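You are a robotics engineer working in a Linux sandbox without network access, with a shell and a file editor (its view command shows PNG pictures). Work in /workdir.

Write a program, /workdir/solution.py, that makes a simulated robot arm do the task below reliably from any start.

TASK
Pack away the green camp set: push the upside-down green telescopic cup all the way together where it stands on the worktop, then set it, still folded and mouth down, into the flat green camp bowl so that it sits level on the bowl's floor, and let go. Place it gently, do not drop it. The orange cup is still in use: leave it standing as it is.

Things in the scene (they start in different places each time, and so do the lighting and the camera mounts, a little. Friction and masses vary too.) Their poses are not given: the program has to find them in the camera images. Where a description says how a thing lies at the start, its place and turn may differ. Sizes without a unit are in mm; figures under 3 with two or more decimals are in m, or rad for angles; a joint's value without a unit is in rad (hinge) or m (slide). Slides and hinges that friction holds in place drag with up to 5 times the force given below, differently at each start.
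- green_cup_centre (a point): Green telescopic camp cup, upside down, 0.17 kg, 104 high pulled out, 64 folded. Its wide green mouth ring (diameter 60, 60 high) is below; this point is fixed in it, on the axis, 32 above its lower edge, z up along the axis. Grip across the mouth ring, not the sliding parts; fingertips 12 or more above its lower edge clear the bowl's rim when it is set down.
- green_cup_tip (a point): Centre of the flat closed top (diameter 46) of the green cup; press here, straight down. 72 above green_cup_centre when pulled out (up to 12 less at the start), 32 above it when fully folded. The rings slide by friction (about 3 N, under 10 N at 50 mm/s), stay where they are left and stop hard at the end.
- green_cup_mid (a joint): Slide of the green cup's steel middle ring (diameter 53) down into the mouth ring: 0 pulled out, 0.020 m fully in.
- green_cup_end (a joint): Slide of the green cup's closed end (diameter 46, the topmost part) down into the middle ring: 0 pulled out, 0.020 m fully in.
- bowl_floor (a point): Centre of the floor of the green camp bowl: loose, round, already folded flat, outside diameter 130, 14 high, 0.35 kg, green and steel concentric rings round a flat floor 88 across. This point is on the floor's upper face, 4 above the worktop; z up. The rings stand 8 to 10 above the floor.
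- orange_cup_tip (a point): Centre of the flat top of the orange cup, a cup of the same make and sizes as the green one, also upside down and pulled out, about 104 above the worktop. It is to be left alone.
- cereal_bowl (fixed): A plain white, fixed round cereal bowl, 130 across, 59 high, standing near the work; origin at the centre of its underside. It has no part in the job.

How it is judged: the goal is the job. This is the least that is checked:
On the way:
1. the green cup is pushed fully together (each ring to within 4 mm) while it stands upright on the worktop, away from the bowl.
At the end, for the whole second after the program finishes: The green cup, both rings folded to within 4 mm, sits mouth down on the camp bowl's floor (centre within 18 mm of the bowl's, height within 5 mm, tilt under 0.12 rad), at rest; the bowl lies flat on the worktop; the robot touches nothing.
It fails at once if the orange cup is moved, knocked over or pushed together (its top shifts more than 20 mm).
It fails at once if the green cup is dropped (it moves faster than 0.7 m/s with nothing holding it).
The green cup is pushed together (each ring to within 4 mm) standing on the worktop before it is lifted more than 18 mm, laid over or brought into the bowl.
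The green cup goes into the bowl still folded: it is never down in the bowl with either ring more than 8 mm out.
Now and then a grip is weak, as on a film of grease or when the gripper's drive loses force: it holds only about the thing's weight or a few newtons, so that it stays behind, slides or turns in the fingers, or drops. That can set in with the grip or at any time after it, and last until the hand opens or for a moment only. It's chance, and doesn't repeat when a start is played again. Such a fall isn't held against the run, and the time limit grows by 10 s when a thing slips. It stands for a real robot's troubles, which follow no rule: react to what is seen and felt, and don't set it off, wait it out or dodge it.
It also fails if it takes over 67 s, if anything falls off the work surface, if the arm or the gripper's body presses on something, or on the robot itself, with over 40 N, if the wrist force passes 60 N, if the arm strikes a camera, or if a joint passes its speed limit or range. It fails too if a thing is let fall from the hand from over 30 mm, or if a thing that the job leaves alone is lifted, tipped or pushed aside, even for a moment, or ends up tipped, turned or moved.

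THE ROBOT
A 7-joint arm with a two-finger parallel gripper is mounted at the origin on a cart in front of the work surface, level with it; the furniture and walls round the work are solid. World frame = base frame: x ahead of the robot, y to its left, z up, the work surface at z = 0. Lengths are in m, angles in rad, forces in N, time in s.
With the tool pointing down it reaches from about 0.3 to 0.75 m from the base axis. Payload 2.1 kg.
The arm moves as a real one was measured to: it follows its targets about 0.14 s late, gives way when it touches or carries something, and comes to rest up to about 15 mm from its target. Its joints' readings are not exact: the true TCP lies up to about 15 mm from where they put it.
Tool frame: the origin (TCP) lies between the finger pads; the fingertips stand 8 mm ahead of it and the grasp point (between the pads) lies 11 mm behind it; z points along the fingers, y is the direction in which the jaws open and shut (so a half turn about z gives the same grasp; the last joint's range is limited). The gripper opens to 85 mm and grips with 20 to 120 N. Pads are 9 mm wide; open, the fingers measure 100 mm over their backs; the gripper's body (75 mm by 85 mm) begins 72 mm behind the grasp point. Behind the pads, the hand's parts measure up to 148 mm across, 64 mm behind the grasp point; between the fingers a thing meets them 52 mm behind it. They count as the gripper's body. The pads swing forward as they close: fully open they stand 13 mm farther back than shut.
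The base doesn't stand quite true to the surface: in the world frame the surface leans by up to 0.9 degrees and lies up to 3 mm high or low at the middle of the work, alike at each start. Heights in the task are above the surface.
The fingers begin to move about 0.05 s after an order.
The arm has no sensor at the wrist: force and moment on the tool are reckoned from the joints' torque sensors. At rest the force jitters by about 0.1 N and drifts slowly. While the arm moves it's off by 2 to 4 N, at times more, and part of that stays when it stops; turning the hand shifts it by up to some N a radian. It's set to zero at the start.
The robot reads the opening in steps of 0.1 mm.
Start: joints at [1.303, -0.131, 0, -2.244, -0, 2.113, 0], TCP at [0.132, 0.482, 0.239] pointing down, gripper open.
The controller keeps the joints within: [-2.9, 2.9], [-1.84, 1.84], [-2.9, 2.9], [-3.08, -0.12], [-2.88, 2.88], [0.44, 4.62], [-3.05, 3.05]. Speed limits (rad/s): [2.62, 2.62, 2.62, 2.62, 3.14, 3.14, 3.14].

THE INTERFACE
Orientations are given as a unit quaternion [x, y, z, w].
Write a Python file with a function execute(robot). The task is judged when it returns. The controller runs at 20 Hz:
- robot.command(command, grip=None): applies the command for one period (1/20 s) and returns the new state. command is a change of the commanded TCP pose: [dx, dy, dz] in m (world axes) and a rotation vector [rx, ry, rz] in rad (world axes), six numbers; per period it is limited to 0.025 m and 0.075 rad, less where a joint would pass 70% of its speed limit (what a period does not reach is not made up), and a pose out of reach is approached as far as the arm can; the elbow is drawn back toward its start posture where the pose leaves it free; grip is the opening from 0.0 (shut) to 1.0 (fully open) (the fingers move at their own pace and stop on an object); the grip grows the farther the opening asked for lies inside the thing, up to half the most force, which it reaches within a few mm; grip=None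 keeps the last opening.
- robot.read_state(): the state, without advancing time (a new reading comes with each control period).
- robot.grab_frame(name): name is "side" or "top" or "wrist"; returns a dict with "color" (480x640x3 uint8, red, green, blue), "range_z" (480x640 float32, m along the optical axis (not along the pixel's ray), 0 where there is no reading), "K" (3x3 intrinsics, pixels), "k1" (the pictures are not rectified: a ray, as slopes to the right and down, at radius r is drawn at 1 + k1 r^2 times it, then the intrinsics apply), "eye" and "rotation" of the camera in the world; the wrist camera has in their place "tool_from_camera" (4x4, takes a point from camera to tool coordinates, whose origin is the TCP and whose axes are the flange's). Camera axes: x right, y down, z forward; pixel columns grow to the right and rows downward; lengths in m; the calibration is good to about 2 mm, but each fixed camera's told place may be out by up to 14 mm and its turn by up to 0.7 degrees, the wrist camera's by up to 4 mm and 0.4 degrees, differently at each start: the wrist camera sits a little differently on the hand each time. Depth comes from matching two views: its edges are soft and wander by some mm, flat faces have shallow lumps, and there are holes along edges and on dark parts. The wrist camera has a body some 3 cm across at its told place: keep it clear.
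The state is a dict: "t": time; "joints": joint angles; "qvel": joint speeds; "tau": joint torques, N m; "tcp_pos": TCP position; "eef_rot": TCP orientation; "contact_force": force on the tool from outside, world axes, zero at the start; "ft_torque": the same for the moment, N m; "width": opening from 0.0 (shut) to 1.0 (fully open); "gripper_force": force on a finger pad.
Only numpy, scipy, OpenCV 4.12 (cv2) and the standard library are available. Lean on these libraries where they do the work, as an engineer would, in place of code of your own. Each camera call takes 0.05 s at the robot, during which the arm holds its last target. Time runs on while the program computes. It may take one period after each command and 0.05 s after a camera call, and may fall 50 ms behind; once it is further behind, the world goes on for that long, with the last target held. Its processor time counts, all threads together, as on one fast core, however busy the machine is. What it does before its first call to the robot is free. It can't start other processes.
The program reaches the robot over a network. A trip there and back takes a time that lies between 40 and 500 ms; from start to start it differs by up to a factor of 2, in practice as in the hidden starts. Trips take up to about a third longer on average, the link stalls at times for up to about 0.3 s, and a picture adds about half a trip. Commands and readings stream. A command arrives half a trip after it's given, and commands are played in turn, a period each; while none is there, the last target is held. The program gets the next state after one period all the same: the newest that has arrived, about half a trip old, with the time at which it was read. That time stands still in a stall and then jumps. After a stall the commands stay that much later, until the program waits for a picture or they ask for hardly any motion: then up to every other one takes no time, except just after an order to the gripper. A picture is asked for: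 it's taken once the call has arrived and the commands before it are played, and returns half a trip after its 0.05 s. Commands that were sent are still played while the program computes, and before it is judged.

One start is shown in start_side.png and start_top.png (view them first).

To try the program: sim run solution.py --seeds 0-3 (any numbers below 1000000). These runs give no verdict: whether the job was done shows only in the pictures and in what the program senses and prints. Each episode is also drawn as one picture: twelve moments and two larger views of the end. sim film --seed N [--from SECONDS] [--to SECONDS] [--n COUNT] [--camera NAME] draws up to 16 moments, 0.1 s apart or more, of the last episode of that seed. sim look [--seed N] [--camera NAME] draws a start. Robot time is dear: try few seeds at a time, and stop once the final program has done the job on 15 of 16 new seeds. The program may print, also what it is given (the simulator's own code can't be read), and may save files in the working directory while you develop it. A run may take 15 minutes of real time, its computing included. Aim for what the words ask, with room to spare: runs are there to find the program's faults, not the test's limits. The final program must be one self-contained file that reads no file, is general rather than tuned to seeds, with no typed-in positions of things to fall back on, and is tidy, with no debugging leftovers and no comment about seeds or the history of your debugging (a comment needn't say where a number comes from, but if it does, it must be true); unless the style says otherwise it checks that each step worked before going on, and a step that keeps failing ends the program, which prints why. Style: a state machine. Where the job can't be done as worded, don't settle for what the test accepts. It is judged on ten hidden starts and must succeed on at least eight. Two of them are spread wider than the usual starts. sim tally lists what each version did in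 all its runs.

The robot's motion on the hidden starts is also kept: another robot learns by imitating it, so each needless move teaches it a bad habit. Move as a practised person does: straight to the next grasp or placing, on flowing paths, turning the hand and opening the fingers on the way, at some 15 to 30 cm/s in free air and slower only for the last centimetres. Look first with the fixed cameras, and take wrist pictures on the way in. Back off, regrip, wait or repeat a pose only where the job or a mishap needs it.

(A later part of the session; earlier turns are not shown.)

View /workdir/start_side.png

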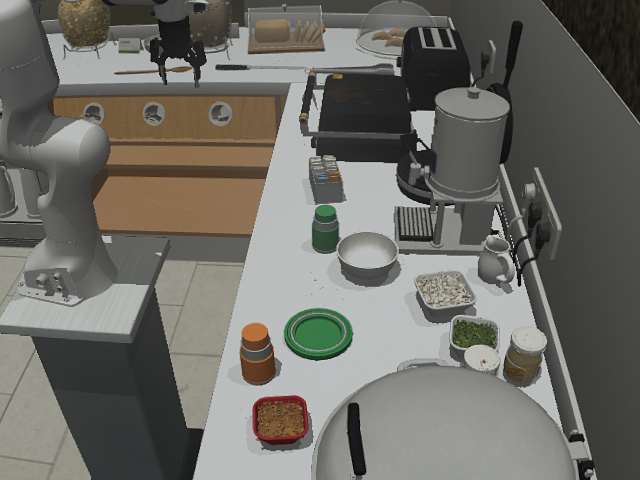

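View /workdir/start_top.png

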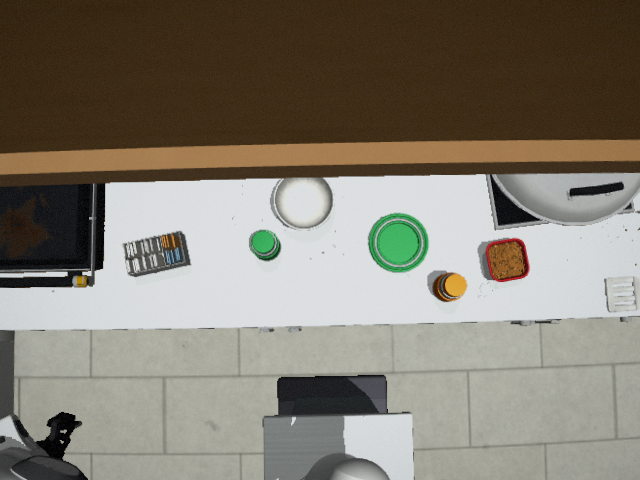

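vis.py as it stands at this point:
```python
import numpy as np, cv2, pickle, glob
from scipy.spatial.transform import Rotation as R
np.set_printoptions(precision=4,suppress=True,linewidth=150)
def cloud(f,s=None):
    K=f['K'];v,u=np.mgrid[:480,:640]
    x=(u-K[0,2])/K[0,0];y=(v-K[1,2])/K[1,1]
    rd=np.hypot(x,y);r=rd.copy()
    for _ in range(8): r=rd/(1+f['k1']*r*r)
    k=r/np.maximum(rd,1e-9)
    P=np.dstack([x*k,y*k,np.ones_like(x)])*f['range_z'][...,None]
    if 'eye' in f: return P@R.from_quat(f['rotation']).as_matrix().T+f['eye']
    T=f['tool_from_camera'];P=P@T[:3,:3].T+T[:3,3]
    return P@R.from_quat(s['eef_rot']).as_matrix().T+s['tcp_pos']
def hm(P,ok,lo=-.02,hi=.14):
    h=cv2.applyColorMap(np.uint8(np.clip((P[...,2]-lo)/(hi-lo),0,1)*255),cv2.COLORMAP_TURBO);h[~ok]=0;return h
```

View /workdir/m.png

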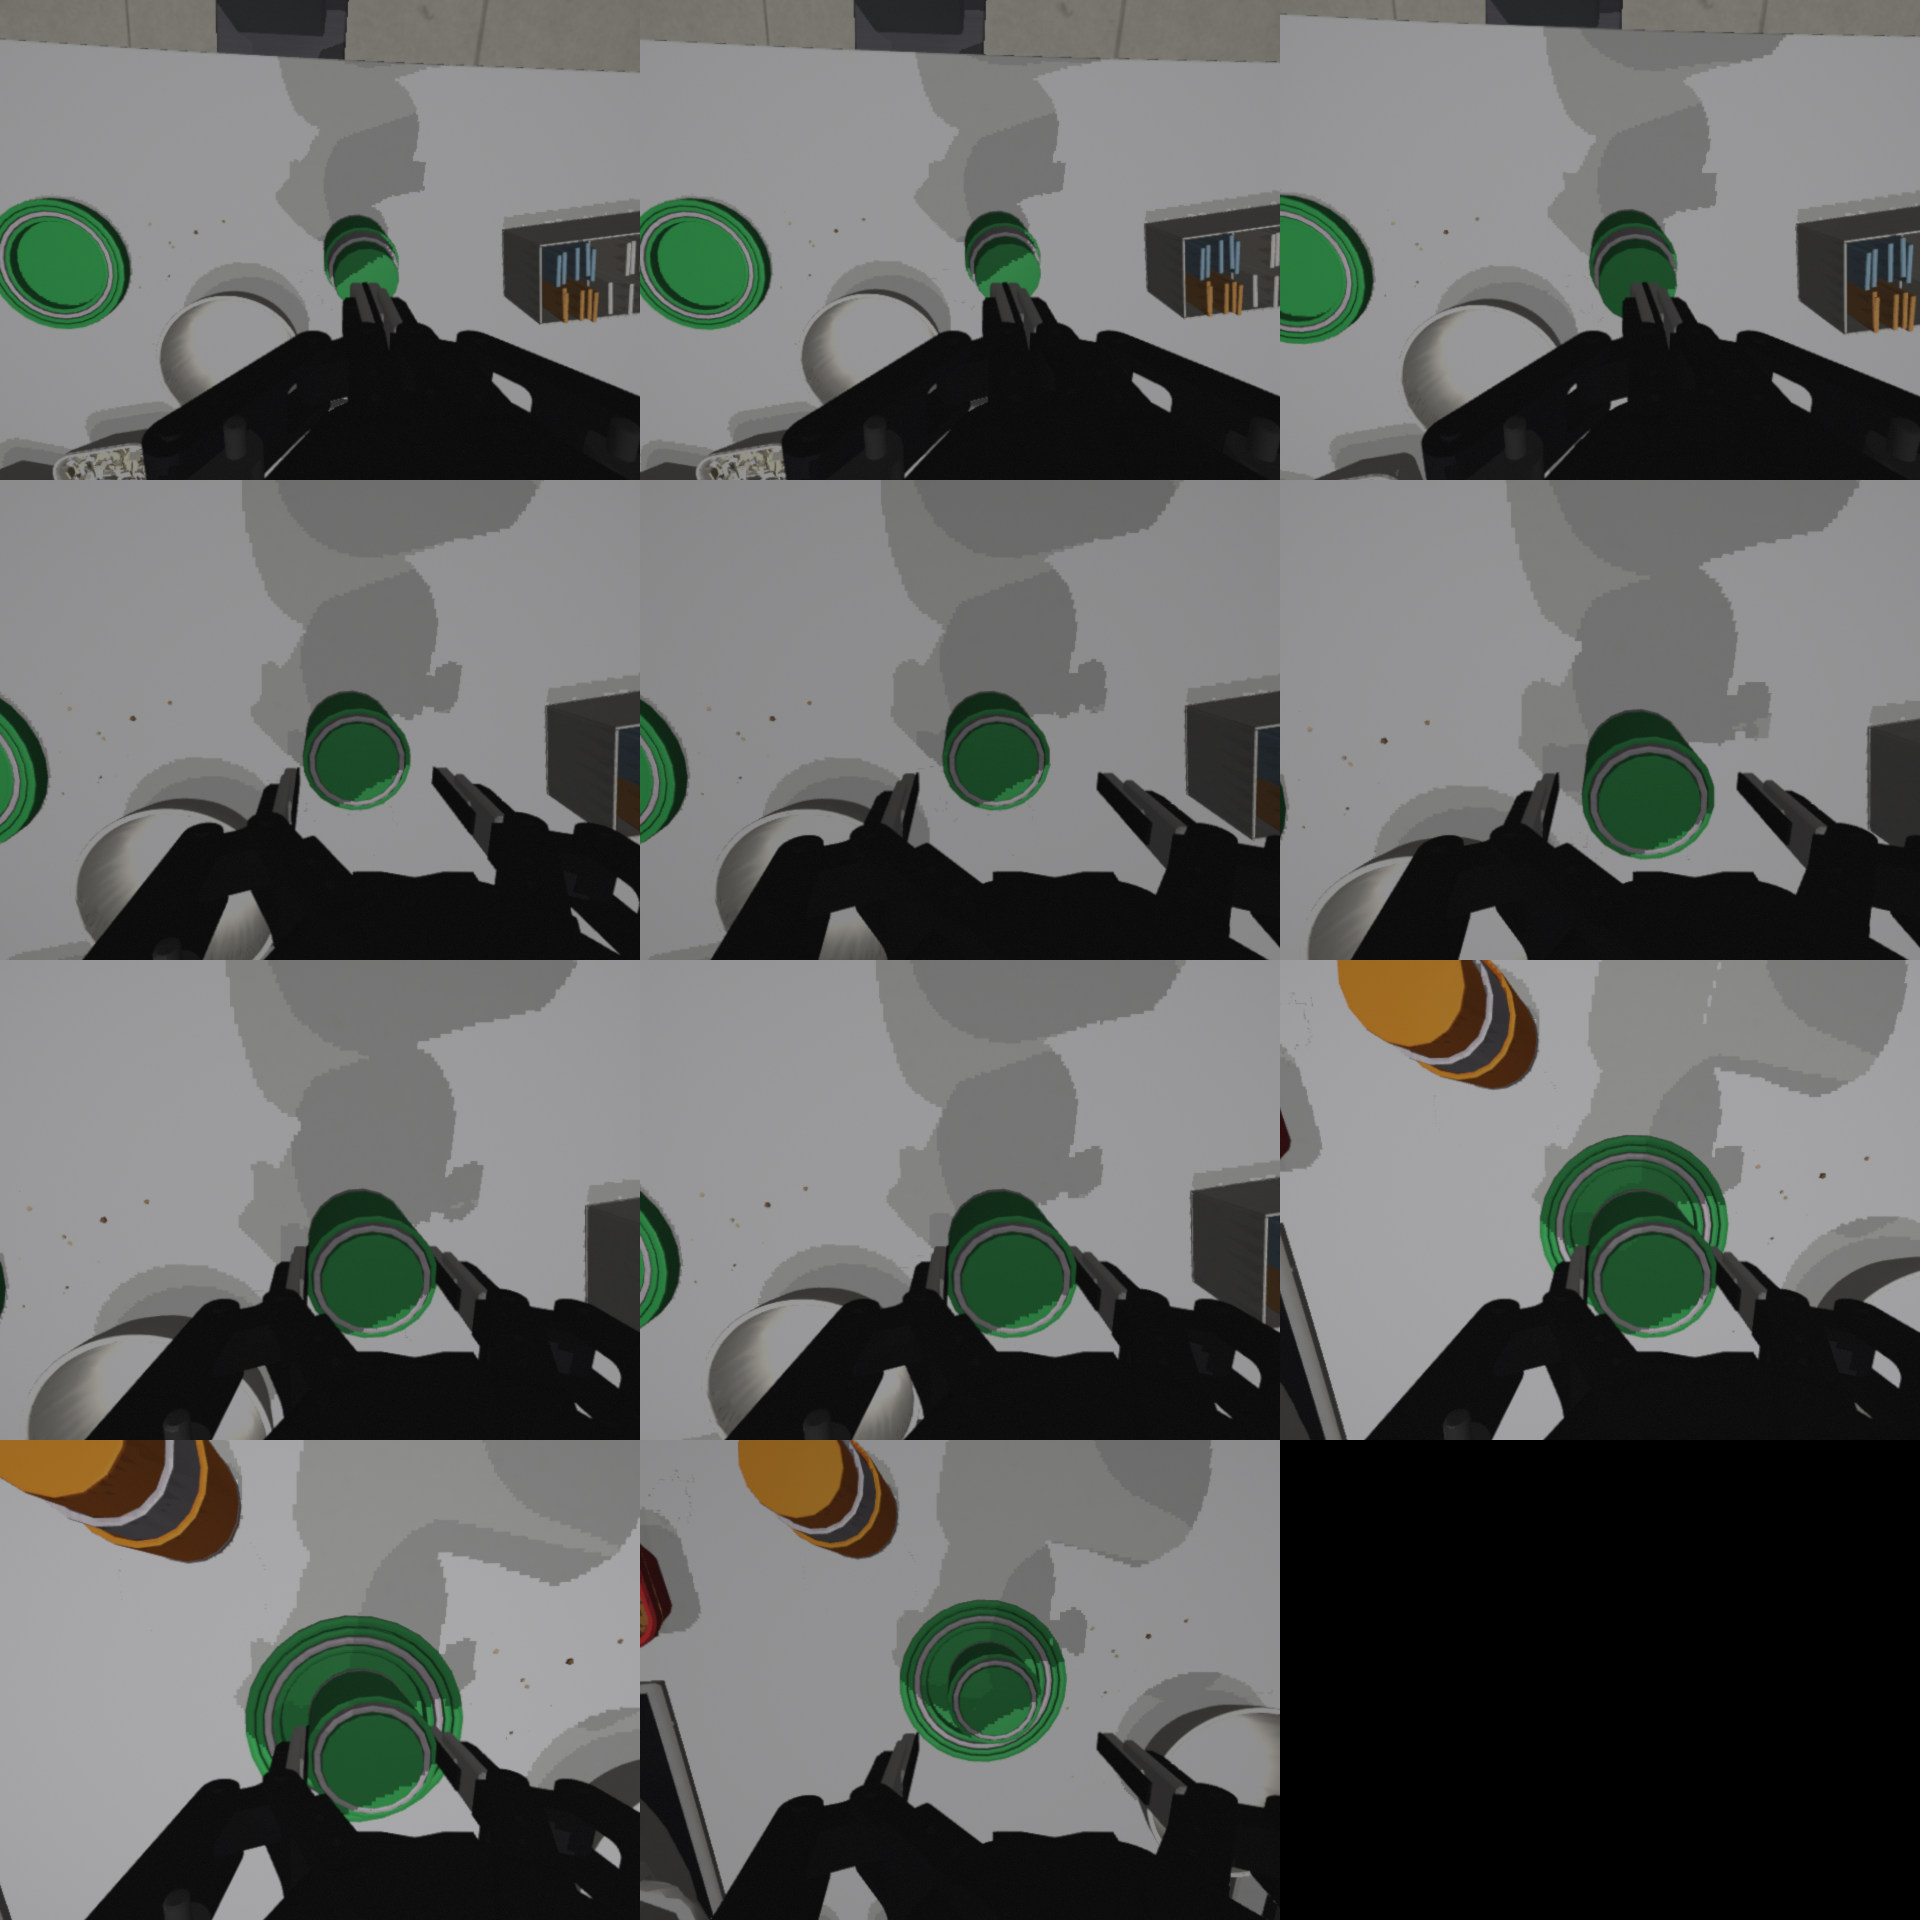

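```bash
cd /workdir; cat > solution.py <<'E'
"""Fold the green telescopic cup where it stands and set it into the green camp bowl.

SURVEY -> APPROACH -> INSPECT -> PRESS -> INSPECT -> GRASP -> CARRY -> AIM -> PLACE
-> RELEASE -> INSPECT -> done.  INSPECT looks with the wrist camera and chooses the next
step from what it sees; a grip that is lost leads through RECOVER back to INSPECT.
"""
from collections import Counter, deque, namedtuple
from itertools import product

import cv2
import numpy as np
from scipy.optimize import least_squares
from scipy.spatial.transform import Rotation

PERIOD = 0.05
UP = np.array([0.0, 0.0, 1.0])
WORK_AREA = np.array([[0.30, -0.60], [0.90, 0.60]])     # xy corners of the region looked at

CUP_RADIUS, CUP_FOLDED = 0.030, 0.064
BOWL_RADIUS, BOWL_RIM, BOWL_FLOOR = 0.065, 0.013, 0.004
FOLD_TOLERANCE = 0.003          # on the whole cup's height
SEAT_OFFSET, SEAT_HEIGHT, SEAT_TILT = 0.013, 0.004, 0.09

FULL_OPENING = 0.085
OPEN, SHUT, HOLD = 1.0, 0.0, 0.57   # HOLD squeezes the mouth ring but cannot catch the end ring
TIP_AHEAD = 0.008               # shut fingertips ahead of the TCP
GRIP_HEIGHT = 0.032             # TCP above the held cup's lower edge
LOOK_HEIGHT = 0.070             # TCP above the cup's top for the first wrist picture
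CARRY_LIFT = 0.058              # a cup that slips out then lands clear of the fingers
HOVER_HEIGHT = 0.036            # cup's lower edge above the worktop before it is set down

FREE_SPEED, NEAR_SPEED, PRESS_SPEED, LAND_SPEED = 0.28, 0.15, 0.06, 0.035
ACCELERATION, TURN_SPEED = 0.7, 1.1
PRESS_LEAD = 0.034              # the arm is springy: its target goes this far past the stop
PRESS_FORCE, FORCE_LIMIT = 19.0, 38.0

# The hand as upright discs: tool x, tool y, radius, height of the underside above the TCP.
HAND = np.array([
    [0, 0.038, 0.014, -0.008], [0, -0.038, 0.014, -0.008],      # open fingers
    [0, 0.044, 0.020, 0.030], [0, -0.044, 0.020, 0.030],
    [0, 0.052, 0.024, 0.050], [0, -0.052, 0.024, 0.050],        # knuckles
    [0, 0, 0.048, 0.060],                                       # body
    [-0.070, 0.010, 0.055, 0.135],                              # camera and its mount
    [0, 0, 0.070, 0.170],                                       # wrist
])
HAND_WITH_CUP = np.vstack([HAND, [0, 0, CUP_RADIUS, -GRIP_HEIGHT]])

# top: centre of the closed end; height: of that above the worktop; flat: the end faces up.
Cup = namedtuple("Cup", "top axis height flat")
# centre: on the worktop under the bowl's middle; arc: how much of its outline was seen, rad.
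Bowl = namedtuple("Bowl", "centre arc")


class Failure(Exception):
    """The job cannot be carried on."""


def norm(vectors):
    return np.linalg.norm(vectors, axis=-1)


def disc(radius):
    return cv2.getStructuringElement(cv2.MORPH_ELLIPSE, (2 * radius + 1, 2 * radius + 1))


def grow(mask, radius):
    return cv2.dilate(mask.astype(np.uint8), disc(radius)) > 0


def largest_blob(mask, bridge):
    """The part of the mask in its largest blob, gaps of `bridge` pixels not counting."""
    count, labels = cv2.connectedComponents(grow(mask, bridge).astype(np.uint8))
    return mask & (labels == np.bincount(labels[mask], minlength=count).argmax())


def fit_plane(points):
    """(a, b, c) of z = a x + b y + c."""
    design = np.c_[points[:, :2], np.ones(len(points))]
    return np.linalg.lstsq(design, points[:, 2], rcond=None)[0]


def plane_z(plane, points):
    return plane[0] * points[..., 0] + plane[1] * points[..., 1] + plane[2]


def tilt_of(axis):
    return np.arccos(np.clip(axis[2], -1, 1))


def pointing_down(yaw):
    return Rotation.from_euler("xz", [np.pi, yaw])


# ---------------------------------------------------------------- perception

class View:
    """One picture as world points, with their heights above the worktop seen in it."""

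    _rays = {}

    def __init__(self, name, frame, state):
        if name == "wrist":
            tool, mount = Rotation.from_quat(state["eef_rot"]), frame["tool_from_camera"]
            self.eye = state["tcp_pos"] + tool.apply(mount[:3, 3])
            turn = tool.as_matrix() @ mount[:3, :3]
        else:
            self.eye = np.asarray(frame["eye"])
            turn = Rotation.from_quat(frame["rotation"]).as_matrix()
        if name not in self._rays:
            self._rays[name] = self._pixel_rays(frame)
        self.rays = cv2.transform(self._rays[name], turn)
        self.depth = frame["range_z"]
        self.points = self.rays * self.depth[..., None] + self.eye.astype(np.float32)
        self.valid = (self.depth > 0) & (cv2.inRange(
            self.points, (*WORK_AREA[0], -0.06), (*WORK_AREA[1], 0.45)) > 0)
        self.plane = self._fit_worktop()
        self.height = self.points[..., 2] - plane_z(self.plane.astype(np.float32), self.points)
        hsv = cv2.cvtColor(frame["color"], cv2.COLOR_RGB2HSV)
        green = cv2.inRange(hsv, (55, 80, 18), (85, 255, 255))
        self.green = cv2.morphologyEx(green, cv2.MORPH_OPEN, disc(1)) > 0

    @staticmethod
    def _pixel_rays(frame):
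        (fx, _, cx), (_, fy, cy), _ = frame["K"]
        rows, columns = np.indices(frame["range_z"].shape, dtype=np.float32)
        x, y = (columns - float(cx)) / float(fx), (rows - float(cy)) / float(fy)
        drawn, scale = x * x + y * y, np.ones_like(x)
        for _ in range(6):
            scale = 1 / (1 + float(frame["k1"]) * drawn * scale * scale)
        return np.dstack([x * scale, y * scale, np.ones_like(x)])

    def _fit_worktop(self):
        points = self.points[::5, ::5][self.valid[::5, ::5]].astype(float)
        points = points[points[:, 2] < 0.045]
        if len(points) < 200:
            raise Failure("the worktop is not in the picture")
        plane = np.array([0, 0, np.median(points[:, 2])])
        for band in (0.015, 0.008, 0.004, 0.0025):
            plane = fit_plane(points[np.abs(points[:, 2] - plane_z(plane, points)) < band])
        return plane

    def find_cup(self):
        """The green cup, from the flat end that is its highest part; None if not seen."""
        tall = self.green & self.valid & (self.height > 0.04)
        if tall.sum() < 60:
            return None
        body = largest_blob(tall, 4)
        outline = np.zeros(body.shape, np.uint8)
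        cv2.fillConvexPoly(outline, cv2.convexHull(cv2.findNonZero(body.astype(np.uint8))), 1)
        points = self.points[(outline > 0) & self.valid].astype(float)
        plane = np.array([0, 0, np.percentile(self.points[body][:, 2], 85)])
        for _ in range(4):
            face = points[np.abs(points[:, 2] - plane_z(plane, points)) < 0.007]
            centre = face.mean(axis=0)
            middle = points[norm(points[:, :2] - centre[:2]) < 0.017]
            middle = middle[np.abs(middle[:, 2] - centre[2]) < 0.015]
            if len(middle) < 20:
                return Cup(centre, UP, centre[2] - plane_z(self.plane, centre), False)
            plane = fit_plane(middle)
        centre[2] = plane_z(plane, centre)
        axis = np.r_[-plane[:2], 1]
        flat = np.std(middle[:, 2] - plane_z(plane, middle)) < 0.001
        return Cup(centre, axis / norm(axis), centre[2] - plane_z(self.plane, centre), flat)

    def find_bowl(self, cup):
        """The camp bowl, from the part of its outline that is not hidden; None if not seen."""
        low = self.green & self.valid & (self.height < 0.028)
        if cup is not None:
            low[low] = norm(self.points[low][:, :2] - cup.top[:2]) > CUP_RADIUS + 0.008
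        if low.sum() < 60:
            return None
        region = self.green & grow(largest_blob(low, 5), 3)
        hull = np.zeros(region.shape, np.uint8)
        cv2.fillConvexPoly(hull, cv2.convexHull(cv2.findNonZero(region.astype(np.uint8))), 1)
        hidden = grow((self.depth > 0) & (self.height > 0.035), 5)
        hidden[:3] = hidden[-3:] = hidden[:, :3] = hidden[:, -3:] = True
        rays = self.rays[region & grow(hull == 0, 2) & grow(~region, 1) & ~hidden]
        if len(rays) < 20:
            return None
        rays = rays[::len(rays) // 200 + 1].astype(float)
        level = plane_z(self.plane, self.points[low].mean(axis=0))
        foot, rim = (self.eye[:2] + rays[:, :2] * (z - self.eye[2]) / rays[:, 2:]
                     for z in (level, level + BOWL_RIM))

        def outside(centre):
            centre = centre[..., None, :]
            return np.minimum(norm(foot - centre), norm(rim - centre)) - BOWL_RADIUS

        steps = np.arange(-0.07, 0.071, 0.005)
        guesses = rim.mean(axis=0) + np.array(list(product(steps, steps)))
        misses = outside(guesses)
        score = (np.abs(misses) < 0.004).sum(axis=1) - (misses > 0.006).sum(axis=1)
        centre = least_squares(outside, guesses[score.argmax()], loss="cauchy", f_scale=0.0015).x
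        spokes = rim[np.abs(outside(centre)) < 0.003] - centre
        arc = 0.2 * len(np.unique(np.arctan2(spokes[:, 1], spokes[:, 0]) // 0.2))
        return Bowl(np.r_[centre, plane_z(self.plane, centre)], arc) if arc > 0.7 else None

    def surface(self):
        """x, y and height of all that is seen except green things and blurred depth edges."""
        depth = np.where(self.depth > 0, self.depth, cv2.medianBlur(self.depth, 5))
        smooth = cv2.morphologyEx(depth, cv2.MORPH_GRADIENT, disc(1)) < 0.035
        keep = self.valid & smooth & ~grow(self.green, 5)
        return np.c_[self.points[keep][:, :2], self.height[keep]]


# ------------------------------------------------------------------ planning

def bezier(a, b, c, count=16):
    u = np.linspace(0, 1, count)[:, None]
    return (1 - u) ** 2 * a + 2 * u * (1 - u) * b + u ** 2 * c


def arch(start, goal, level, blend=0.2, bulge=0.0):
    """A path up to `level`, across and down to the goal, with corners rounded over `blend`
    and bowed sideways by `bulge`.  Also gives the share of the way across at each point."""
    across = goal[:2] - start[:2]
    length = max(norm(across), 1e-6)
    rises = level > start[2] + 1e-3
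    blend = min(blend / length, 0.5 if rises else 1.0)
    lift_off = np.array([0, min(level, start[2] + 0.022)])
    first = (bezier(lift_off, np.array([0, level]), np.array([blend, level])) if rises
             else lift_off[None])
    last = bezier(np.array([1 - blend, level]), np.array([1, level]), np.array([1, goal[2]]))
    share, z = np.vstack([[0, start[2]], first, np.linspace(first[-1], last[0], 24), last]).T
    side = np.array([-across[1], across[0]]) / length
    xy = start[:2] + np.outer(share, across) + np.outer(4 * share * (1 - share) * bulge, side)
    return np.c_[xy, z], share


class Obstacles:
    """For each height above the worktop, the distance to the nearest thing that is taller."""

    CELL, LAYER, LAYERS = 0.004, 0.01, 36
    HEADROOM, SIDE_ROOM, BASE_ROOM = 0.028, 0.028, 0.37

    def __init__(self, top_points, side_points):
        self.origin = np.r_[WORK_AREA[0], 0.0]
        self.shape = tuple(np.ceil((WORK_AREA[1] - WORK_AREA[0]) / self.CELL).astype(int) + 1)
        from_top, from_side = self._heights(top_points), self._heights(side_points)
        tallest = np.where(grow(from_top > -1, 2), from_top, from_side)
        self.distance = self.CELL * np.minimum(100, [
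            cv2.distanceTransform((tallest < max(0.024, k * self.LAYER)).astype(np.uint8),
                                  cv2.DIST_L2, 5) for k in range(self.LAYERS)])

    def _cells(self, xy):
        cells = np.rint((xy - self.origin[:2]) / self.CELL).astype(int)
        return tuple(np.clip(cells[..., i], 0, self.shape[i] - 1) for i in (0, 1))

    def _heights(self, points):
        heights = np.full(self.shape, -1.0)
        np.maximum.at(heights, self._cells(points[:, :2]), points[:, 2].astype(float))
        return heights

    def room(self, tcps, yaws, discs):
        """Least sideways gap between the hand and any obstacle, for each pose."""
        cos, sin = np.cos(yaws)[:, None], np.sin(yaws)[:, None]
        x, y, radius, underside = discs.T
        xy = tcps[:, None, :2] + np.dstack([cos * x + sin * y, sin * x - cos * y])
        height = tcps[:, 2:] - self.origin[2] + underside - self.HEADROOM
        layer = np.clip(np.rint(height / self.LAYER).astype(int), 0, self.LAYERS - 1)
        return (self.distance[(layer, *self._cells(xy))] - radius).min(axis=1)

    def best_yaw(self, tcp, preferred):
        """The hand's turn that leaves the open fingers room at `tcp` and is nearest the
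        preferred one."""
        yaws = np.arctan2(tcp[1], tcp[0]) + np.radians(np.arange(-100, 101, 5))
        room = self.room(np.tile(tcp, (len(yaws), 1)), yaws, HAND)
        return yaws[np.argmax(np.minimum(room, 0.035) - 0.006 * np.abs(yaws - preferred))]

    def route(self, start, goal, yaws, lowest, discs):
        """The shortest and lowest arch from start to goal that keeps clear of things."""
        ends = self.room(np.array([start, goal]), np.array(yaws), discs) - self.CELL
        base_room = min(self.BASE_ROOM, norm(start[:2]), norm(goal[:2]))
        best, least = None, np.inf
        for extra, bulge, blend in product(np.arange(0, 0.125, 0.015),
                                           (0, 0.03, -0.03, 0.06, -0.06, 0.1, -0.1),
                                           (0.2, 0.07, 0.03)):
            if norm(goal - start) + 2 * extra > least:
                break
            path, share = arch(start, goal, lowest + extra, blend, bulge)
            cost = norm(np.diff(path, axis=0)).sum() + 2 * extra
            if cost >= least:
                continue
            wanted = np.minimum(ends[0] + 0.25 * norm(path[:, :2] - start[:2]),
                                ends[1] + 0.25 * norm(path[:, :2] - goal[:2]))
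            room = self.room(path, np.interp(share, (0, 1), yaws), discs)
            cost += 50 * max(0, (np.minimum(wanted, self.SIDE_ROOM) - room).max())
            cost += 5 * max(0, base_room - norm(path[:, :2]).min())
            if cost < least:
                best, least = (path, share), cost
        return best


# -------------------------------------------------------------------- motion

class Arm:
    """Streams smooth motions and keeps track of the commanded pose."""

    def __init__(self, robot):
        self.robot = robot
        self.state = robot.read_state()
        self.target = np.array(self.state["tcp_pos"])
        self.turn = Rotation.from_quat(self.state["eef_rot"])
        self.recent = deque([self.state], maxlen=20)
        self.delay = 0.5            # from a command to the reading that shows it

    @property
    def tcp(self):
        return np.array(self.state["tcp_pos"])

    @property
    def yaw(self):
        x, y, _ = self.turn.apply([1, 0, 0])
        return np.arctan2(y, x)

    @property
    def opening(self):
        return self.state["width"] * FULL_OPENING

    @property
    def push(self):
        """Upward force on the hand, lightly smoothed."""
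        return np.mean([state["contact_force"][2] for state in list(self.recent)[-3:]])

    def level_for(self, span):
        """Whether the hand's height has been steady over the last `span` seconds."""
        before = [state for state in self.recent if state["t"] <= self.state["t"] - span]
        return bool(before) and abs(before[-1]["tcp_pos"][2] - self.tcp[2]) < 0.0007

    def step(self, target=None, turn=None, grip=None):
        target = self.target if target is None else target
        turn = self.turn if turn is None else turn
        change = np.r_[target - self.target, (turn * self.turn.inv()).as_rotvec()]
        self.state = self.robot.command(change, grip)
        self.target, self.turn = target, turn
        self.recent.append(self.state)

    def wait(self, seconds, grip=None, until=lambda: False):
        """Hold the target; True as soon as `until` holds, False if it never did."""
        for _ in range(round(seconds / PERIOD)):
            self.step(grip=grip)
            if until():
                return True
        return False

    def follow(self, path, speed, slow=(0.0, 1.0), turn=None, share=None, grip=None,
               until=lambda: False):
        """Run along a path from rest to rest, its last slow[0] metres at speed slow[1], turning
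        the hand in step with `share`.  True if `until` cut the motion short."""
        along = np.r_[0, np.cumsum(norm(np.diff(path, axis=0)))]
        if along[-1] < 1e-4:
            return False
        s, ds = np.linspace(0, along[-1], int(along[-1] / 0.002) + 5, retstep=True)
        points = np.column_stack([np.interp(s, along, column) for column in path.T])
        share = s / s[-1] if share is None else np.interp(s, along, share)
        first = self.turn
        rotation = np.zeros(3) if turn is None else (turn * first.inv()).as_rotvec()

        bend = norm(np.gradient(np.gradient(points, ds, axis=0), ds, axis=0))
        limit = np.minimum.reduce([
            np.where(s > s[-1] - slow[0], slow[1], speed),
            np.sqrt(2 * ACCELERATION / np.clip(bend, 1e-6, 200)),
            TURN_SPEED / np.maximum(norm(rotation) * np.gradient(share, ds), 1e-6)]) ** 2
        limit[[0, -1]] = 0
        ramp = 2 * ACCELERATION * s
        v = np.sqrt(np.minimum(np.minimum.accumulate(limit - ramp) + ramp,
                               np.minimum.accumulate((limit + ramp)[::-1])[::-1] - ramp).clip(0))
        times = np.r_[0, np.cumsum(2 * ds / (v[1:] + v[:-1]))]
        ticks = np.interp(np.arange(0, times[-1] + 3 * PERIOD, PERIOD), times, s)
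        for at in np.convolve(ticks, np.ones(3) / 3)[1:len(ticks)]:
            self.step(np.array([np.interp(at, s, column) for column in points.T]),
                      Rotation.from_rotvec(rotation * np.interp(at, s, share)) * first, grip)
            if until():
                return True
        return False

    def move_by(self, shift, speed, **options):
        return self.follow(np.array([self.target, self.target + shift]), speed, **options)

    def picture(self, name):
        frame = self.robot.grab_frame(name)
        self.state = self.robot.read_state()
        self.recent.append(self.state)
        return name, frame, self.state


# ------------------------------------------------------------- state machine

class Job:
    """Each state is a method that does one step, checks it and returns the next state."""

    MOST_VISITS = {"survey": 3, "press": 3, "grasp": 5, "aim": 6, "recover": 5, "inspect": 14}

    def __init__(self, robot):
        self.arm = Arm(robot)
        self.cup = self.bowl = self.obstacles = None
        self.offset = np.zeros(3)       # target minus the place where the arm comes to rest
        self.worktop = 0.0              # height of the worktop under the cup
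        self.anchored = False           # the fixed cameras' map is tied to the arm's readings
        self.landing = None             # TCP position at which the cup meets the bowl's floor
        self.lost_at = None             # where the hand was when the cup left it
        self.trouble = "nothing noted"

    def run(self):
        state, visits = self.survey, Counter()
        while state is not None:
            name = state.__name__
            visits[name] += 1
            if visits[name] > self.MOST_VISITS.get(name, np.inf):
                raise Failure(f"step '{name}' keeps failing ({self.trouble})")
            state = state()

    def retry(self, state, trouble):
        print(f"{self.arm.state['t']:.1f} s: {trouble}")
        self.trouble = trouble
        return state

    def wrist_view(self):
        self.arm.wait(0.15)
        return View(*self.arm.picture("wrist"))

    def cup_lost(self):
        if self.arm.opening > 0.052:
            return False
        self.lost_at = self.arm.tcp
        return True

    def travel(self, goal, yaw, lowest, discs, **options):
        arm = self.arm
        path, share = self.obstacles.route(arm.target, goal, (arm.yaw, yaw), lowest, discs)
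        return arm.follow(path, FREE_SPEED, turn=pointing_down(yaw), share=share, **options)

    def survey(self):
        """Find the cup, the bowl and whatever stands about with the two fixed cameras."""
        first, second = self.arm.picture("top"), self.arm.picture("side")
        self.arm.delay = second[2]["t"] - first[2]["t"] + 0.2
        top, side = View(*first), View(*second)
        top_cup, side_cup = top.find_cup(), side.find_cup()
        if top_cup and side_cup and abs(top_cup.height - side_cup.height) > 0.025:
            top_cup, side_cup = (top_cup, None) if top_cup.height > side_cup.height \
                else (None, side_cup)
        self.cup = top_cup or side_cup
        if self.cup is None:
            return self.retry(self.survey, "the fixed cameras do not see the green cup")
        shift = np.zeros(3)             # brings the side camera's points onto the top camera's
        if top_cup and side_cup:
            shift[:2] = (top_cup.top - side_cup.top)[:2]
        bowls = [Bowl(bowl.centre + moved, bowl.arc * trust) for bowl, moved, trust in (
            (top.find_bowl(top_cup), 0, 2), (side.find_bowl(side_cup), shift, 1)) if bowl]
        if not bowls:
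            return self.retry(self.survey, "the fixed cameras do not see the camp bowl")
        self.bowl = np.r_[max(bowls, key=lambda bowl: bowl.arc).centre[:2], 0.0]
        self.obstacles = Obstacles(top.surface(), side.surface() + shift)
        self.anchored = False
        return self.approach

    def approach(self):
        """Bring the open hand above the cup, already turned for the grasp."""
        x, y, _ = self.cup.top
        yaw = self.obstacles.best_yaw(np.array([x, y, GRIP_HEIGHT]), np.arctan2(y, x) + 0.3)
        goal = np.array([x, y, self.cup.height + LOOK_HEIGHT])
        self.travel(goal, yaw, max(goal[2], self.arm.target[2]), HAND, grip=OPEN)
        return self.inspect

    def inspect(self):
        """Look at the free-standing cup from above and decide what it needs."""
        view = self.wrist_view()
        cup = view.find_cup()
        if cup is None:
            return self.retry(self.stand_back, "the wrist camera does not see the green cup")
        self.worktop = plane_z(view.plane, cup.top)
        if not self.anchored:
            shift = np.r_[(cup.top - self.cup.top)[:2], self.worktop]
            self.obstacles.origin += shift
            self.bowl += shift
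            self.offset = self.arm.target - self.arm.tcp
            self.anchored = True
        self.cup = cup
        bowl = view.find_bowl(cup)
        if bowl and bowl.arc > 2.5:
            self.bowl = bowl.centre
        tilt, off_centre = tilt_of(cup.axis), norm((cup.top - self.bowl)[:2])
        print("DBG inspect", self.arm.state["t"], cup, bowl, "off", off_centre, "err", self.arm.tcp - self.arm.target, "yaw", self.arm.yaw)

        if not cup.flat or tilt > 0.7:
            raise Failure("the green cup is not standing mouth down, and I cannot right it")
        if off_centre < SEAT_OFFSET and tilt < SEAT_TILT \
                and abs(cup.height - BOWL_FLOOR - CUP_FOLDED) < SEAT_HEIGHT:
            print(f"Done: the folded cup sits {off_centre * 1000:.0f} mm from the bowl's centre.")
            return None
        if off_centre < BOWL_RADIUS + CUP_RADIUS or tilt > SEAT_TILT:
            return self.retry(self.grasp, "the cup is not seated level in the bowl's middle")
        if cup.height > CUP_FOLDED + FOLD_TOLERANCE:
            self.trouble = f"the cup still stands {cup.height * 1000:.0f} mm high"
            return self.press
        return self.grasp

    def press(self):
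        """Push the cup together with the shut fingertips, then lift off and open them."""
        arm = self.arm
        touch = self.cup.top + TIP_AHEAD * UP + self.offset
        stop = self.worktop + CUP_FOLDED + TIP_AHEAD
        bottom = np.r_[touch[:2], stop + self.offset[2] - PRESS_LEAD]
        if arm.target[2] < touch[2] + 0.04:         # too low to shut the fingers on the way
            arm.move_by(0.025 * UP, NEAR_SPEED)
            arm.wait(0.3, grip=SHUT)
        path, _ = arch(arm.target, touch + 0.012 * UP, arm.target[2])
        arm.follow(np.vstack([path, bottom]), NEAR_SPEED, grip=SHUT,
                   slow=(touch[2] + 0.008 - bottom[2], PRESS_SPEED),
                   until=lambda: arm.push > FORCE_LIMIT)

        def at_stop():
            return arm.push > FORCE_LIMIT or (
                arm.push > PRESS_FORCE and arm.level_for(0.15) and arm.tcp[2] < stop + 0.006)

        if not arm.wait(arm.delay + 0.2, until=at_stop):
            arm.move_by(-0.025 * UP, 0.02, until=at_stop)
        print("DBG press", arm.state["t"], arm.push, arm.tcp - np.r_[self.cup.top[:2], stop])
        clear = max(arm.tcp[2], stop) + self.offset[2] + 0.020
        unloaded = clear - 0.006
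        arm.follow(np.array([arm.target, np.r_[arm.target[:2], clear]]), NEAR_SPEED)
        arm.wait(0.3, grip=OPEN)
        return self.inspect

    def grasp(self):
        """Lower the open fingers along the cup's axis and close them on the mouth ring."""
        arm, cup = self.arm, self.cup
        axis = cup.axis if tilt_of(cup.axis) > SEAT_TILT else UP
        goal = cup.top - (CUP_FOLDED - GRIP_HEIGHT) * axis
        yaw = arm.yaw
        if self.lost_at is not None:                # it now stands among other neighbours
            yaw, self.lost_at = self.obstacles.best_yaw(goal, yaw), None
        turn = Rotation.align_vectors([axis], [UP])[0] * pointing_down(yaw)
        entry = cup.top + 0.005 * axis + self.offset
        path, share = arch(arm.target, entry, arm.target[2])
        arm.follow(np.vstack([path, goal + self.offset]), NEAR_SPEED, slow=(0.012, 0.07),
                   turn=turn, share=np.r_[share, 1], grip=OPEN)
        arm.wait(0.1)
        arm.wait(arm.delay + 1.0, grip=HOLD,
                 until=lambda: arm.opening < 0.052 or (
                     arm.opening < 0.062 and arm.state["gripper_force"] > 15))
        print("DBG grasp", arm.state["t"], arm.tcp - goal, arm.opening, arm.state["gripper_force"])
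        if not 0.052 < arm.opening < 0.064 or arm.tcp[2] > goal[2] + 0.015:
            self.lost_at = cup.top
            return self.retry(self.recover, "the fingers did not close on the mouth ring")
        return self.carry

    def carry(self):
        """Take the cup over to the bowl in one arc, feeling whether it stays in the hand."""
        arm = self.arm
        seat = self.bowl + GRIP_HEIGHT * UP
        yaw = self.obstacles.best_yaw(seat, arm.yaw)
        goal = seat + HOVER_HEIGHT * UP + self.offset[2] * UP
        lowest = max(arm.target[2] + CARRY_LIFT, goal[2] + 0.01)
        if self.travel(goal, yaw, lowest, HAND_WITH_CUP, until=self.cup_lost):
            return self.retry(self.recover, "the cup slipped out of the fingers")
        return self.aim

    def aim(self):
        """Measure the held cup and the bowl in one picture."""
        arm = self.arm
        view = self.wrist_view()
        if self.cup_lost():
            return self.retry(self.recover, "the cup slipped out of the fingers")
        cup = view.find_cup()
        if cup is None or norm(cup.top - arm.tcp) > 0.06:
            self.lost_at = arm.tcp
            return self.retry(self.recover, "the cup is not where the fingers should hold it")
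        bowl = view.find_bowl(cup)
        if bowl is None or bowl.arc < 1.5:
            arm.move_by(0.025 * UP, NEAR_SPEED)
            return self.retry(self.aim, "too little of the bowl shows beside the held cup")
        print("DBG aim", arm.state["t"], cup.top - arm.tcp, cup.axis, bowl, bowl.centre - self.bowl, "err", arm.tcp - arm.target, "yaw", arm.yaw)
        self.bowl = bowl.centre
        mouth = cup.top - CUP_FOLDED * cup.axis
        self.landing = arm.tcp + self.bowl + BOWL_FLOOR * UP - mouth
        self.offset = arm.target - arm.tcp
        return self.place

    def place(self):
        """Lower the cup until the bowl's floor stops it."""
        arm = self.arm
        goal = self.landing + self.offset
        path, _ = arch(arm.target, np.r_[goal[:2], min(goal[2] + 0.016, arm.target[2])],
                       arm.target[2])
        arm.follow(np.vstack([path, goal - 0.007 * UP]), NEAR_SPEED, slow=(0.016, LAND_SPEED),
                   until=self.cup_lost)

        def landed():
            return self.cup_lost() or arm.push > 10 or (
                arm.tcp[2] < self.landing[2] + 0.002 and arm.level_for(0.1))

        if not (arm.wait(arm.delay + 0.1, until=landed)
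                or arm.move_by(-0.015 * UP, 0.015, until=landed)
                or arm.wait(arm.delay, until=landed)):
            return self.retry(self.aim, "the cup did not come down on the bowl's floor")
        print("DBG place", arm.state["t"], arm.tcp - self.landing, arm.push)
        if self.cup_lost():
            return self.retry(self.recover, "the cup slipped out of the fingers")
        return self.release

    def release(self):
        """Let go and draw the hand straight up."""
        arm = self.arm
        arm.wait(0.15, grip=OPEN)
        clear = self.landing[2] + self.offset[2] + 0.085
        arm.move_by((clear - arm.target[2]) * UP, 0.2)
        return self.inspect

    def recover(self):
        """Open the hand and bring it above the place where the cup was lost."""
        arm = self.arm
        arm.wait(0.15, grip=OPEN)
        goal = np.r_[self.lost_at[:2], self.worktop + CUP_FOLDED + LOOK_HEIGHT] + self.offset
        self.travel(goal, arm.yaw, max(goal[2] + 0.005, arm.target[2]), HAND)
        return self.inspect

    def stand_back(self):
        """Lift the hand aside, toward the base, so that the fixed cameras see the worktop."""
        arm = self.arm
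        goal = np.array([0.2, 0.4, 0.26])
        self.travel(goal, np.arctan2(goal[1], goal[0]), max(goal[2], arm.target[2]), HAND, grip=OPEN)
        return self.survey


def execute(robot):
    try:
        Job(robot).run()
    except Failure as failure:
        print(f"Stopped: {failure}")
E
cat > off.py <<'E'
from vis import *
import solution as S, time, sys
def surv(o):
    t=time.process_time()
    top,side=S.View('top',o['top'],None),S.View('side',o['side'],None)
    a,b=top.find_cup(),side.find_cup();print(a,b,top.find_bowl(a),side.find_bowl(b),sep='\n')
    sh=np.r_[(a.top-b.top)[:2],0]
    ob=S.Obstacles(top.surface(),side.surface()+sh);print('cpu',time.process_time()-t)
    H=(ob.distance==0).sum(0)[::-1,::-1]
    return cv2.resize(cv2.applyColorMap(np.uint8(np.clip(H*12,0,255)),cv2.COLORMAP_TURBO),None,fx=3,fy=3,interpolation=0),H
if __name__=='__main__':
  I=[surv(pickle.load(open(p,'rb'))) for p in sorted(glob.glob('d/p*'))]
  log,fr=pickle.load(open(sorted(glob.glob('d/r*'))[0],'rb'))
  I.append(surv({n:f for n,f,s,k in fr}));print(I[0][1][75:110:2,95:135:2]);I=[i[0] for i in I]
  cv2.imwrite('m.png',np.vstack([np.hstack(I[:2]),np.hstack(I[2:])]))
  for n,f,s,k in fr[2:]:
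    t=time.process_time();v=S.View(n,f,s);c=v.find_cup();print(c,v.find_bowl(c),v.plane,time.process_time()-t)
E
OMP_NUM_THREADS=1 python3 off.py
```

View /workdir/m.png

```text
Cup(top=array([ 0.5116, -0.0969,  0.0944]), axis=array([-0.1734,  0.1044,  0.9793]), height=np.float64(0.10166828394176956), flat=np.False_)
Cup(top=array([ 0.5341, -0.1261,  0.0881]), axis=array([-0.032 , -0.3584,  0.933 ]), height=np.float64(0.09658442381618582), flat=np.False_)
None
Bowl(centre=array([ 0.6771, -0.2431, -0.0084]), arc=3.0)
cpu 0.10828936300000003
Cup(top=array([ 0.4162, -0.0733,  0.1007]), axis=array([-0.0205,  0.0508,  0.9985]), height=np.float64(0.09723256457033898), flat=np.False_)
Cup(top=array([ 0.4257, -0.0713,  0.0766]), axis=array([ 0.1587, -0.4008,  0.9023]), height=np.float64(0.09118243016517102), flat=np.False_)
Bowl(centre=array([ 0.6375, -0.2061,  0.0045]), arc=2.4000000000000004)
Bowl(centre=array([ 0.6435, -0.1947, -0.012 ]), arc=4.0)
cpu 0.09294756599999998
Cup(top=array([0.4724, 0.0731, 0.1078]), axis=array([ 0.211 , -0.116 ,  0.9706]), height=np.float64(0.09634393665985182), flat=np.False_)
Cup(top=array([0.4744, 0.0738, 0.0947]), axis=array([ 0.0469, -0.4046,  0.9133]), height=np.float64(0.09624520862753869), flat=np.False_)
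Bowl(centre=array([0.6169, 0.1437, 0.014 ]), arc=4.0)
Bowl(centre=array([0.6151, 0.1541, 0.0021]), arc=4.2)
cpu 0.08545175599999999
Cup(top=array([0.4986, 0.1707, 0.0984]), axis=array([-0.1086,  0.0889,  0.9901]), height=np.float64(0.09659326309593264), flat=np.False_)
Cup(top=array([0.5173, 0.1717, 0.0935]), axis=array([ 0.0107, -0.5294,  0.8483]), height=np.float64(0.09034400776272611), flat=np.False_)
Bowl(centre=array([ 0.5372, -0.1094,  0.0026]), arc=5.6000000000000005)
Bowl(centre=array([ 0.5466, -0.0919,  0.0019]), arc=3.6)
cpu 0.09641187500000004
[[0 0 0 0 0 0 0 0 0 0 0 0 0 0 0 0 0 0 0 0]
 [0 0 0 0 0 0 0 0 0 0 0 0 0 0 0 0 0 0 0 0]
 [0 0 0 0 5 5 4 4 3 4 4 4 5 6 5 0 0 0 0 0]
 [0 0 0 4 5 4 0 0 0 0 0 3 3 4 5 4 0 0 0 0]
 [0 0 4 5 4 0 0 0 0 0 0 0 3 0 4 5 0 0 0 0]
 [0 4 5 5 3 0 0 0 0 0 0 0 0 0 3 4 4 0 0 0]
 [3 5 5 4 0 0 0 0 0 0 0 0 0 0 3 4 5 0 0 0]
 [3 5 5 3 0 0 0 0 0 0 0 0 0 0 0 3 5 4 0 0]
 [4 5 4 0 0 0 0 0 0 0 0 0 0 0 0 0 5 5 0 0]
 [3 5 4 0 0 0 0 0 0 0 0 0 0 0 0 3 4 3 0 0]
 [4 5 4 0 0 0 0 0 0 0 0 0 0 0 3 0 4 0 0 0]
 [0 6 4 4 3 0 0 0 0 0 0 0 0 0 0 4 5 0 0 0]
 [0 3 5 4 3 3 0 0 0 0 0 0 0 0 3 5 4 0 0 0]
 [0 0 4 5 4 3 0 3 0 3 0 0 3 4 4 4 0 0 0 0]
 [0 0 0 0 4 4 4 3 3 3 4 3 4 5 4 0 0 0 0 0]
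 [0 0 0 0 0 5 5 4 5 4 4 5 5 3 0 0 0 0 0 0]
 [0 0 0 0 0 0 0 4 4 4 0 0 0 0 0 0 0 0 0 0]
 [0 0 0 0 0 0 0 0 0 0 0 0 0 0 0 0 0 0 0 0]]
Cup(top=array([0.5029, 0.1738, 0.1038]), axis=array([-0.2546, -0.0581,  0.9653]), height=np.float64(0.0960185566702164), flat=np.False_) Bowl(centre=array([ 0.5405, -0.1103,  0.0037]), arc=4.2) [ 0.0163  0.0166 -0.0033] 0.031068545000000003
Cup(top=array([0.5006, 0.1769, 0.1049]), axis=array([-0.1848, -0.0401,  0.9819]), height=np.float64(0.09604084818098721), flat=np.False_) Bowl(centre=array([ 0.54  , -0.1073,  0.0045]), arc=4.2) [ 0.0164  0.0177 -0.0024] 0.02947943399999997
Cup(top=array([0.5002, 0.1744, 0.1053]), axis=array([-0.2417, -0.1057,  0.9646]), height=np.float64(0.09635765284744859), flat=np.False_) Bowl(centre=array([ 0.5397, -0.108 ,  0.005 ]), arc=3.2) [ 0.0176  0.0167 -0.0027] 0.031070276000000008
Cup(top=array([0.5064, 0.1765, 0.0727]), axis=array([-0.0213, -0.0138,  0.9997]), height=np.float64(0.06377428084542373), flat=np.True_) Bowl(centre=array([ 0.5393, -0.1086,  0.0057]), arc=2.0) [ 0.0183  0.0136 -0.0028] 0.029520042000000024
Cup(top=array([0.5064, 0.1766, 0.0727]), axis=array([-0.0175, -0.0136,  0.9998]), height=np.float64(0.06376800156543956), flat=np.True_) Bowl(centre=array([ 0.5393, -0.1086,  0.0057]), arc=2.0) [ 0.0184  0.0134 -0.0027] 0.02872944300000002
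Cup(top=array([0.5061, 0.1759, 0.0726]), axis=array([-0.0142, -0.0108,  0.9998]), height=np.float64(0.06374579416046111), flat=np.True_) None [ 0.0189  0.0122 -0.0029] 0.026415722999999947
Cup(top=array([0.5061, 0.1781, 0.0726]), axis=array([-0.0162, -0.012 ,  0.9998]), height=np.float64(0.06375890637246992), flat=np.True_) None [ 0.0189  0.012  -0.0029] 0.02686994399999998
Cup(top=array([0.5073, 0.1789, 0.1028]), axis=array([-0.0244, -0.0173,  0.9996]), height=np.float64(0.0938289433865343), flat=np.True_) Bowl(centre=array([ 0.5391, -0.1089,  0.0059]), arc=1.6) [ 0.0184  0.0128 -0.0026] 0.03701780899999996
Cup(top=array([ 0.533 , -0.1068,  0.1083]), axis=array([-0.0263, -0.001 ,  0.9997]), height=np.float64(0.10075328084303112), flat=np.True_) Bowl(centre=array([ 0.5448, -0.1062,  0.0078]), arc=2.8000000000000003) [ 0.0225  0.0081 -0.0036] 0.039361204000000205
Cup(top=array([ 0.5345, -0.1063,  0.0753]), axis=array([-0.0144, -0.0132,  0.9998]), height=np.float64(0.06788031282538991), flat=np.True_) Bowl(centre=array([ 0.5443, -0.1091,  0.0076]), arc=3.2) [ 0.0217  0.0053 -0.0036] 0.03938612500000005
Cup(top=array([ 0.5361, -0.1055,  0.0756]), axis=array([-0.0209, -0.0063,  0.9998]), height=np.float64(0.06779548715135507), flat=np.True_) Bowl(centre=array([ 0.5436, -0.1081,  0.0079]), arc=6.2) [ 0.0218  0.0066 -0.0032] 0.032868699
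```

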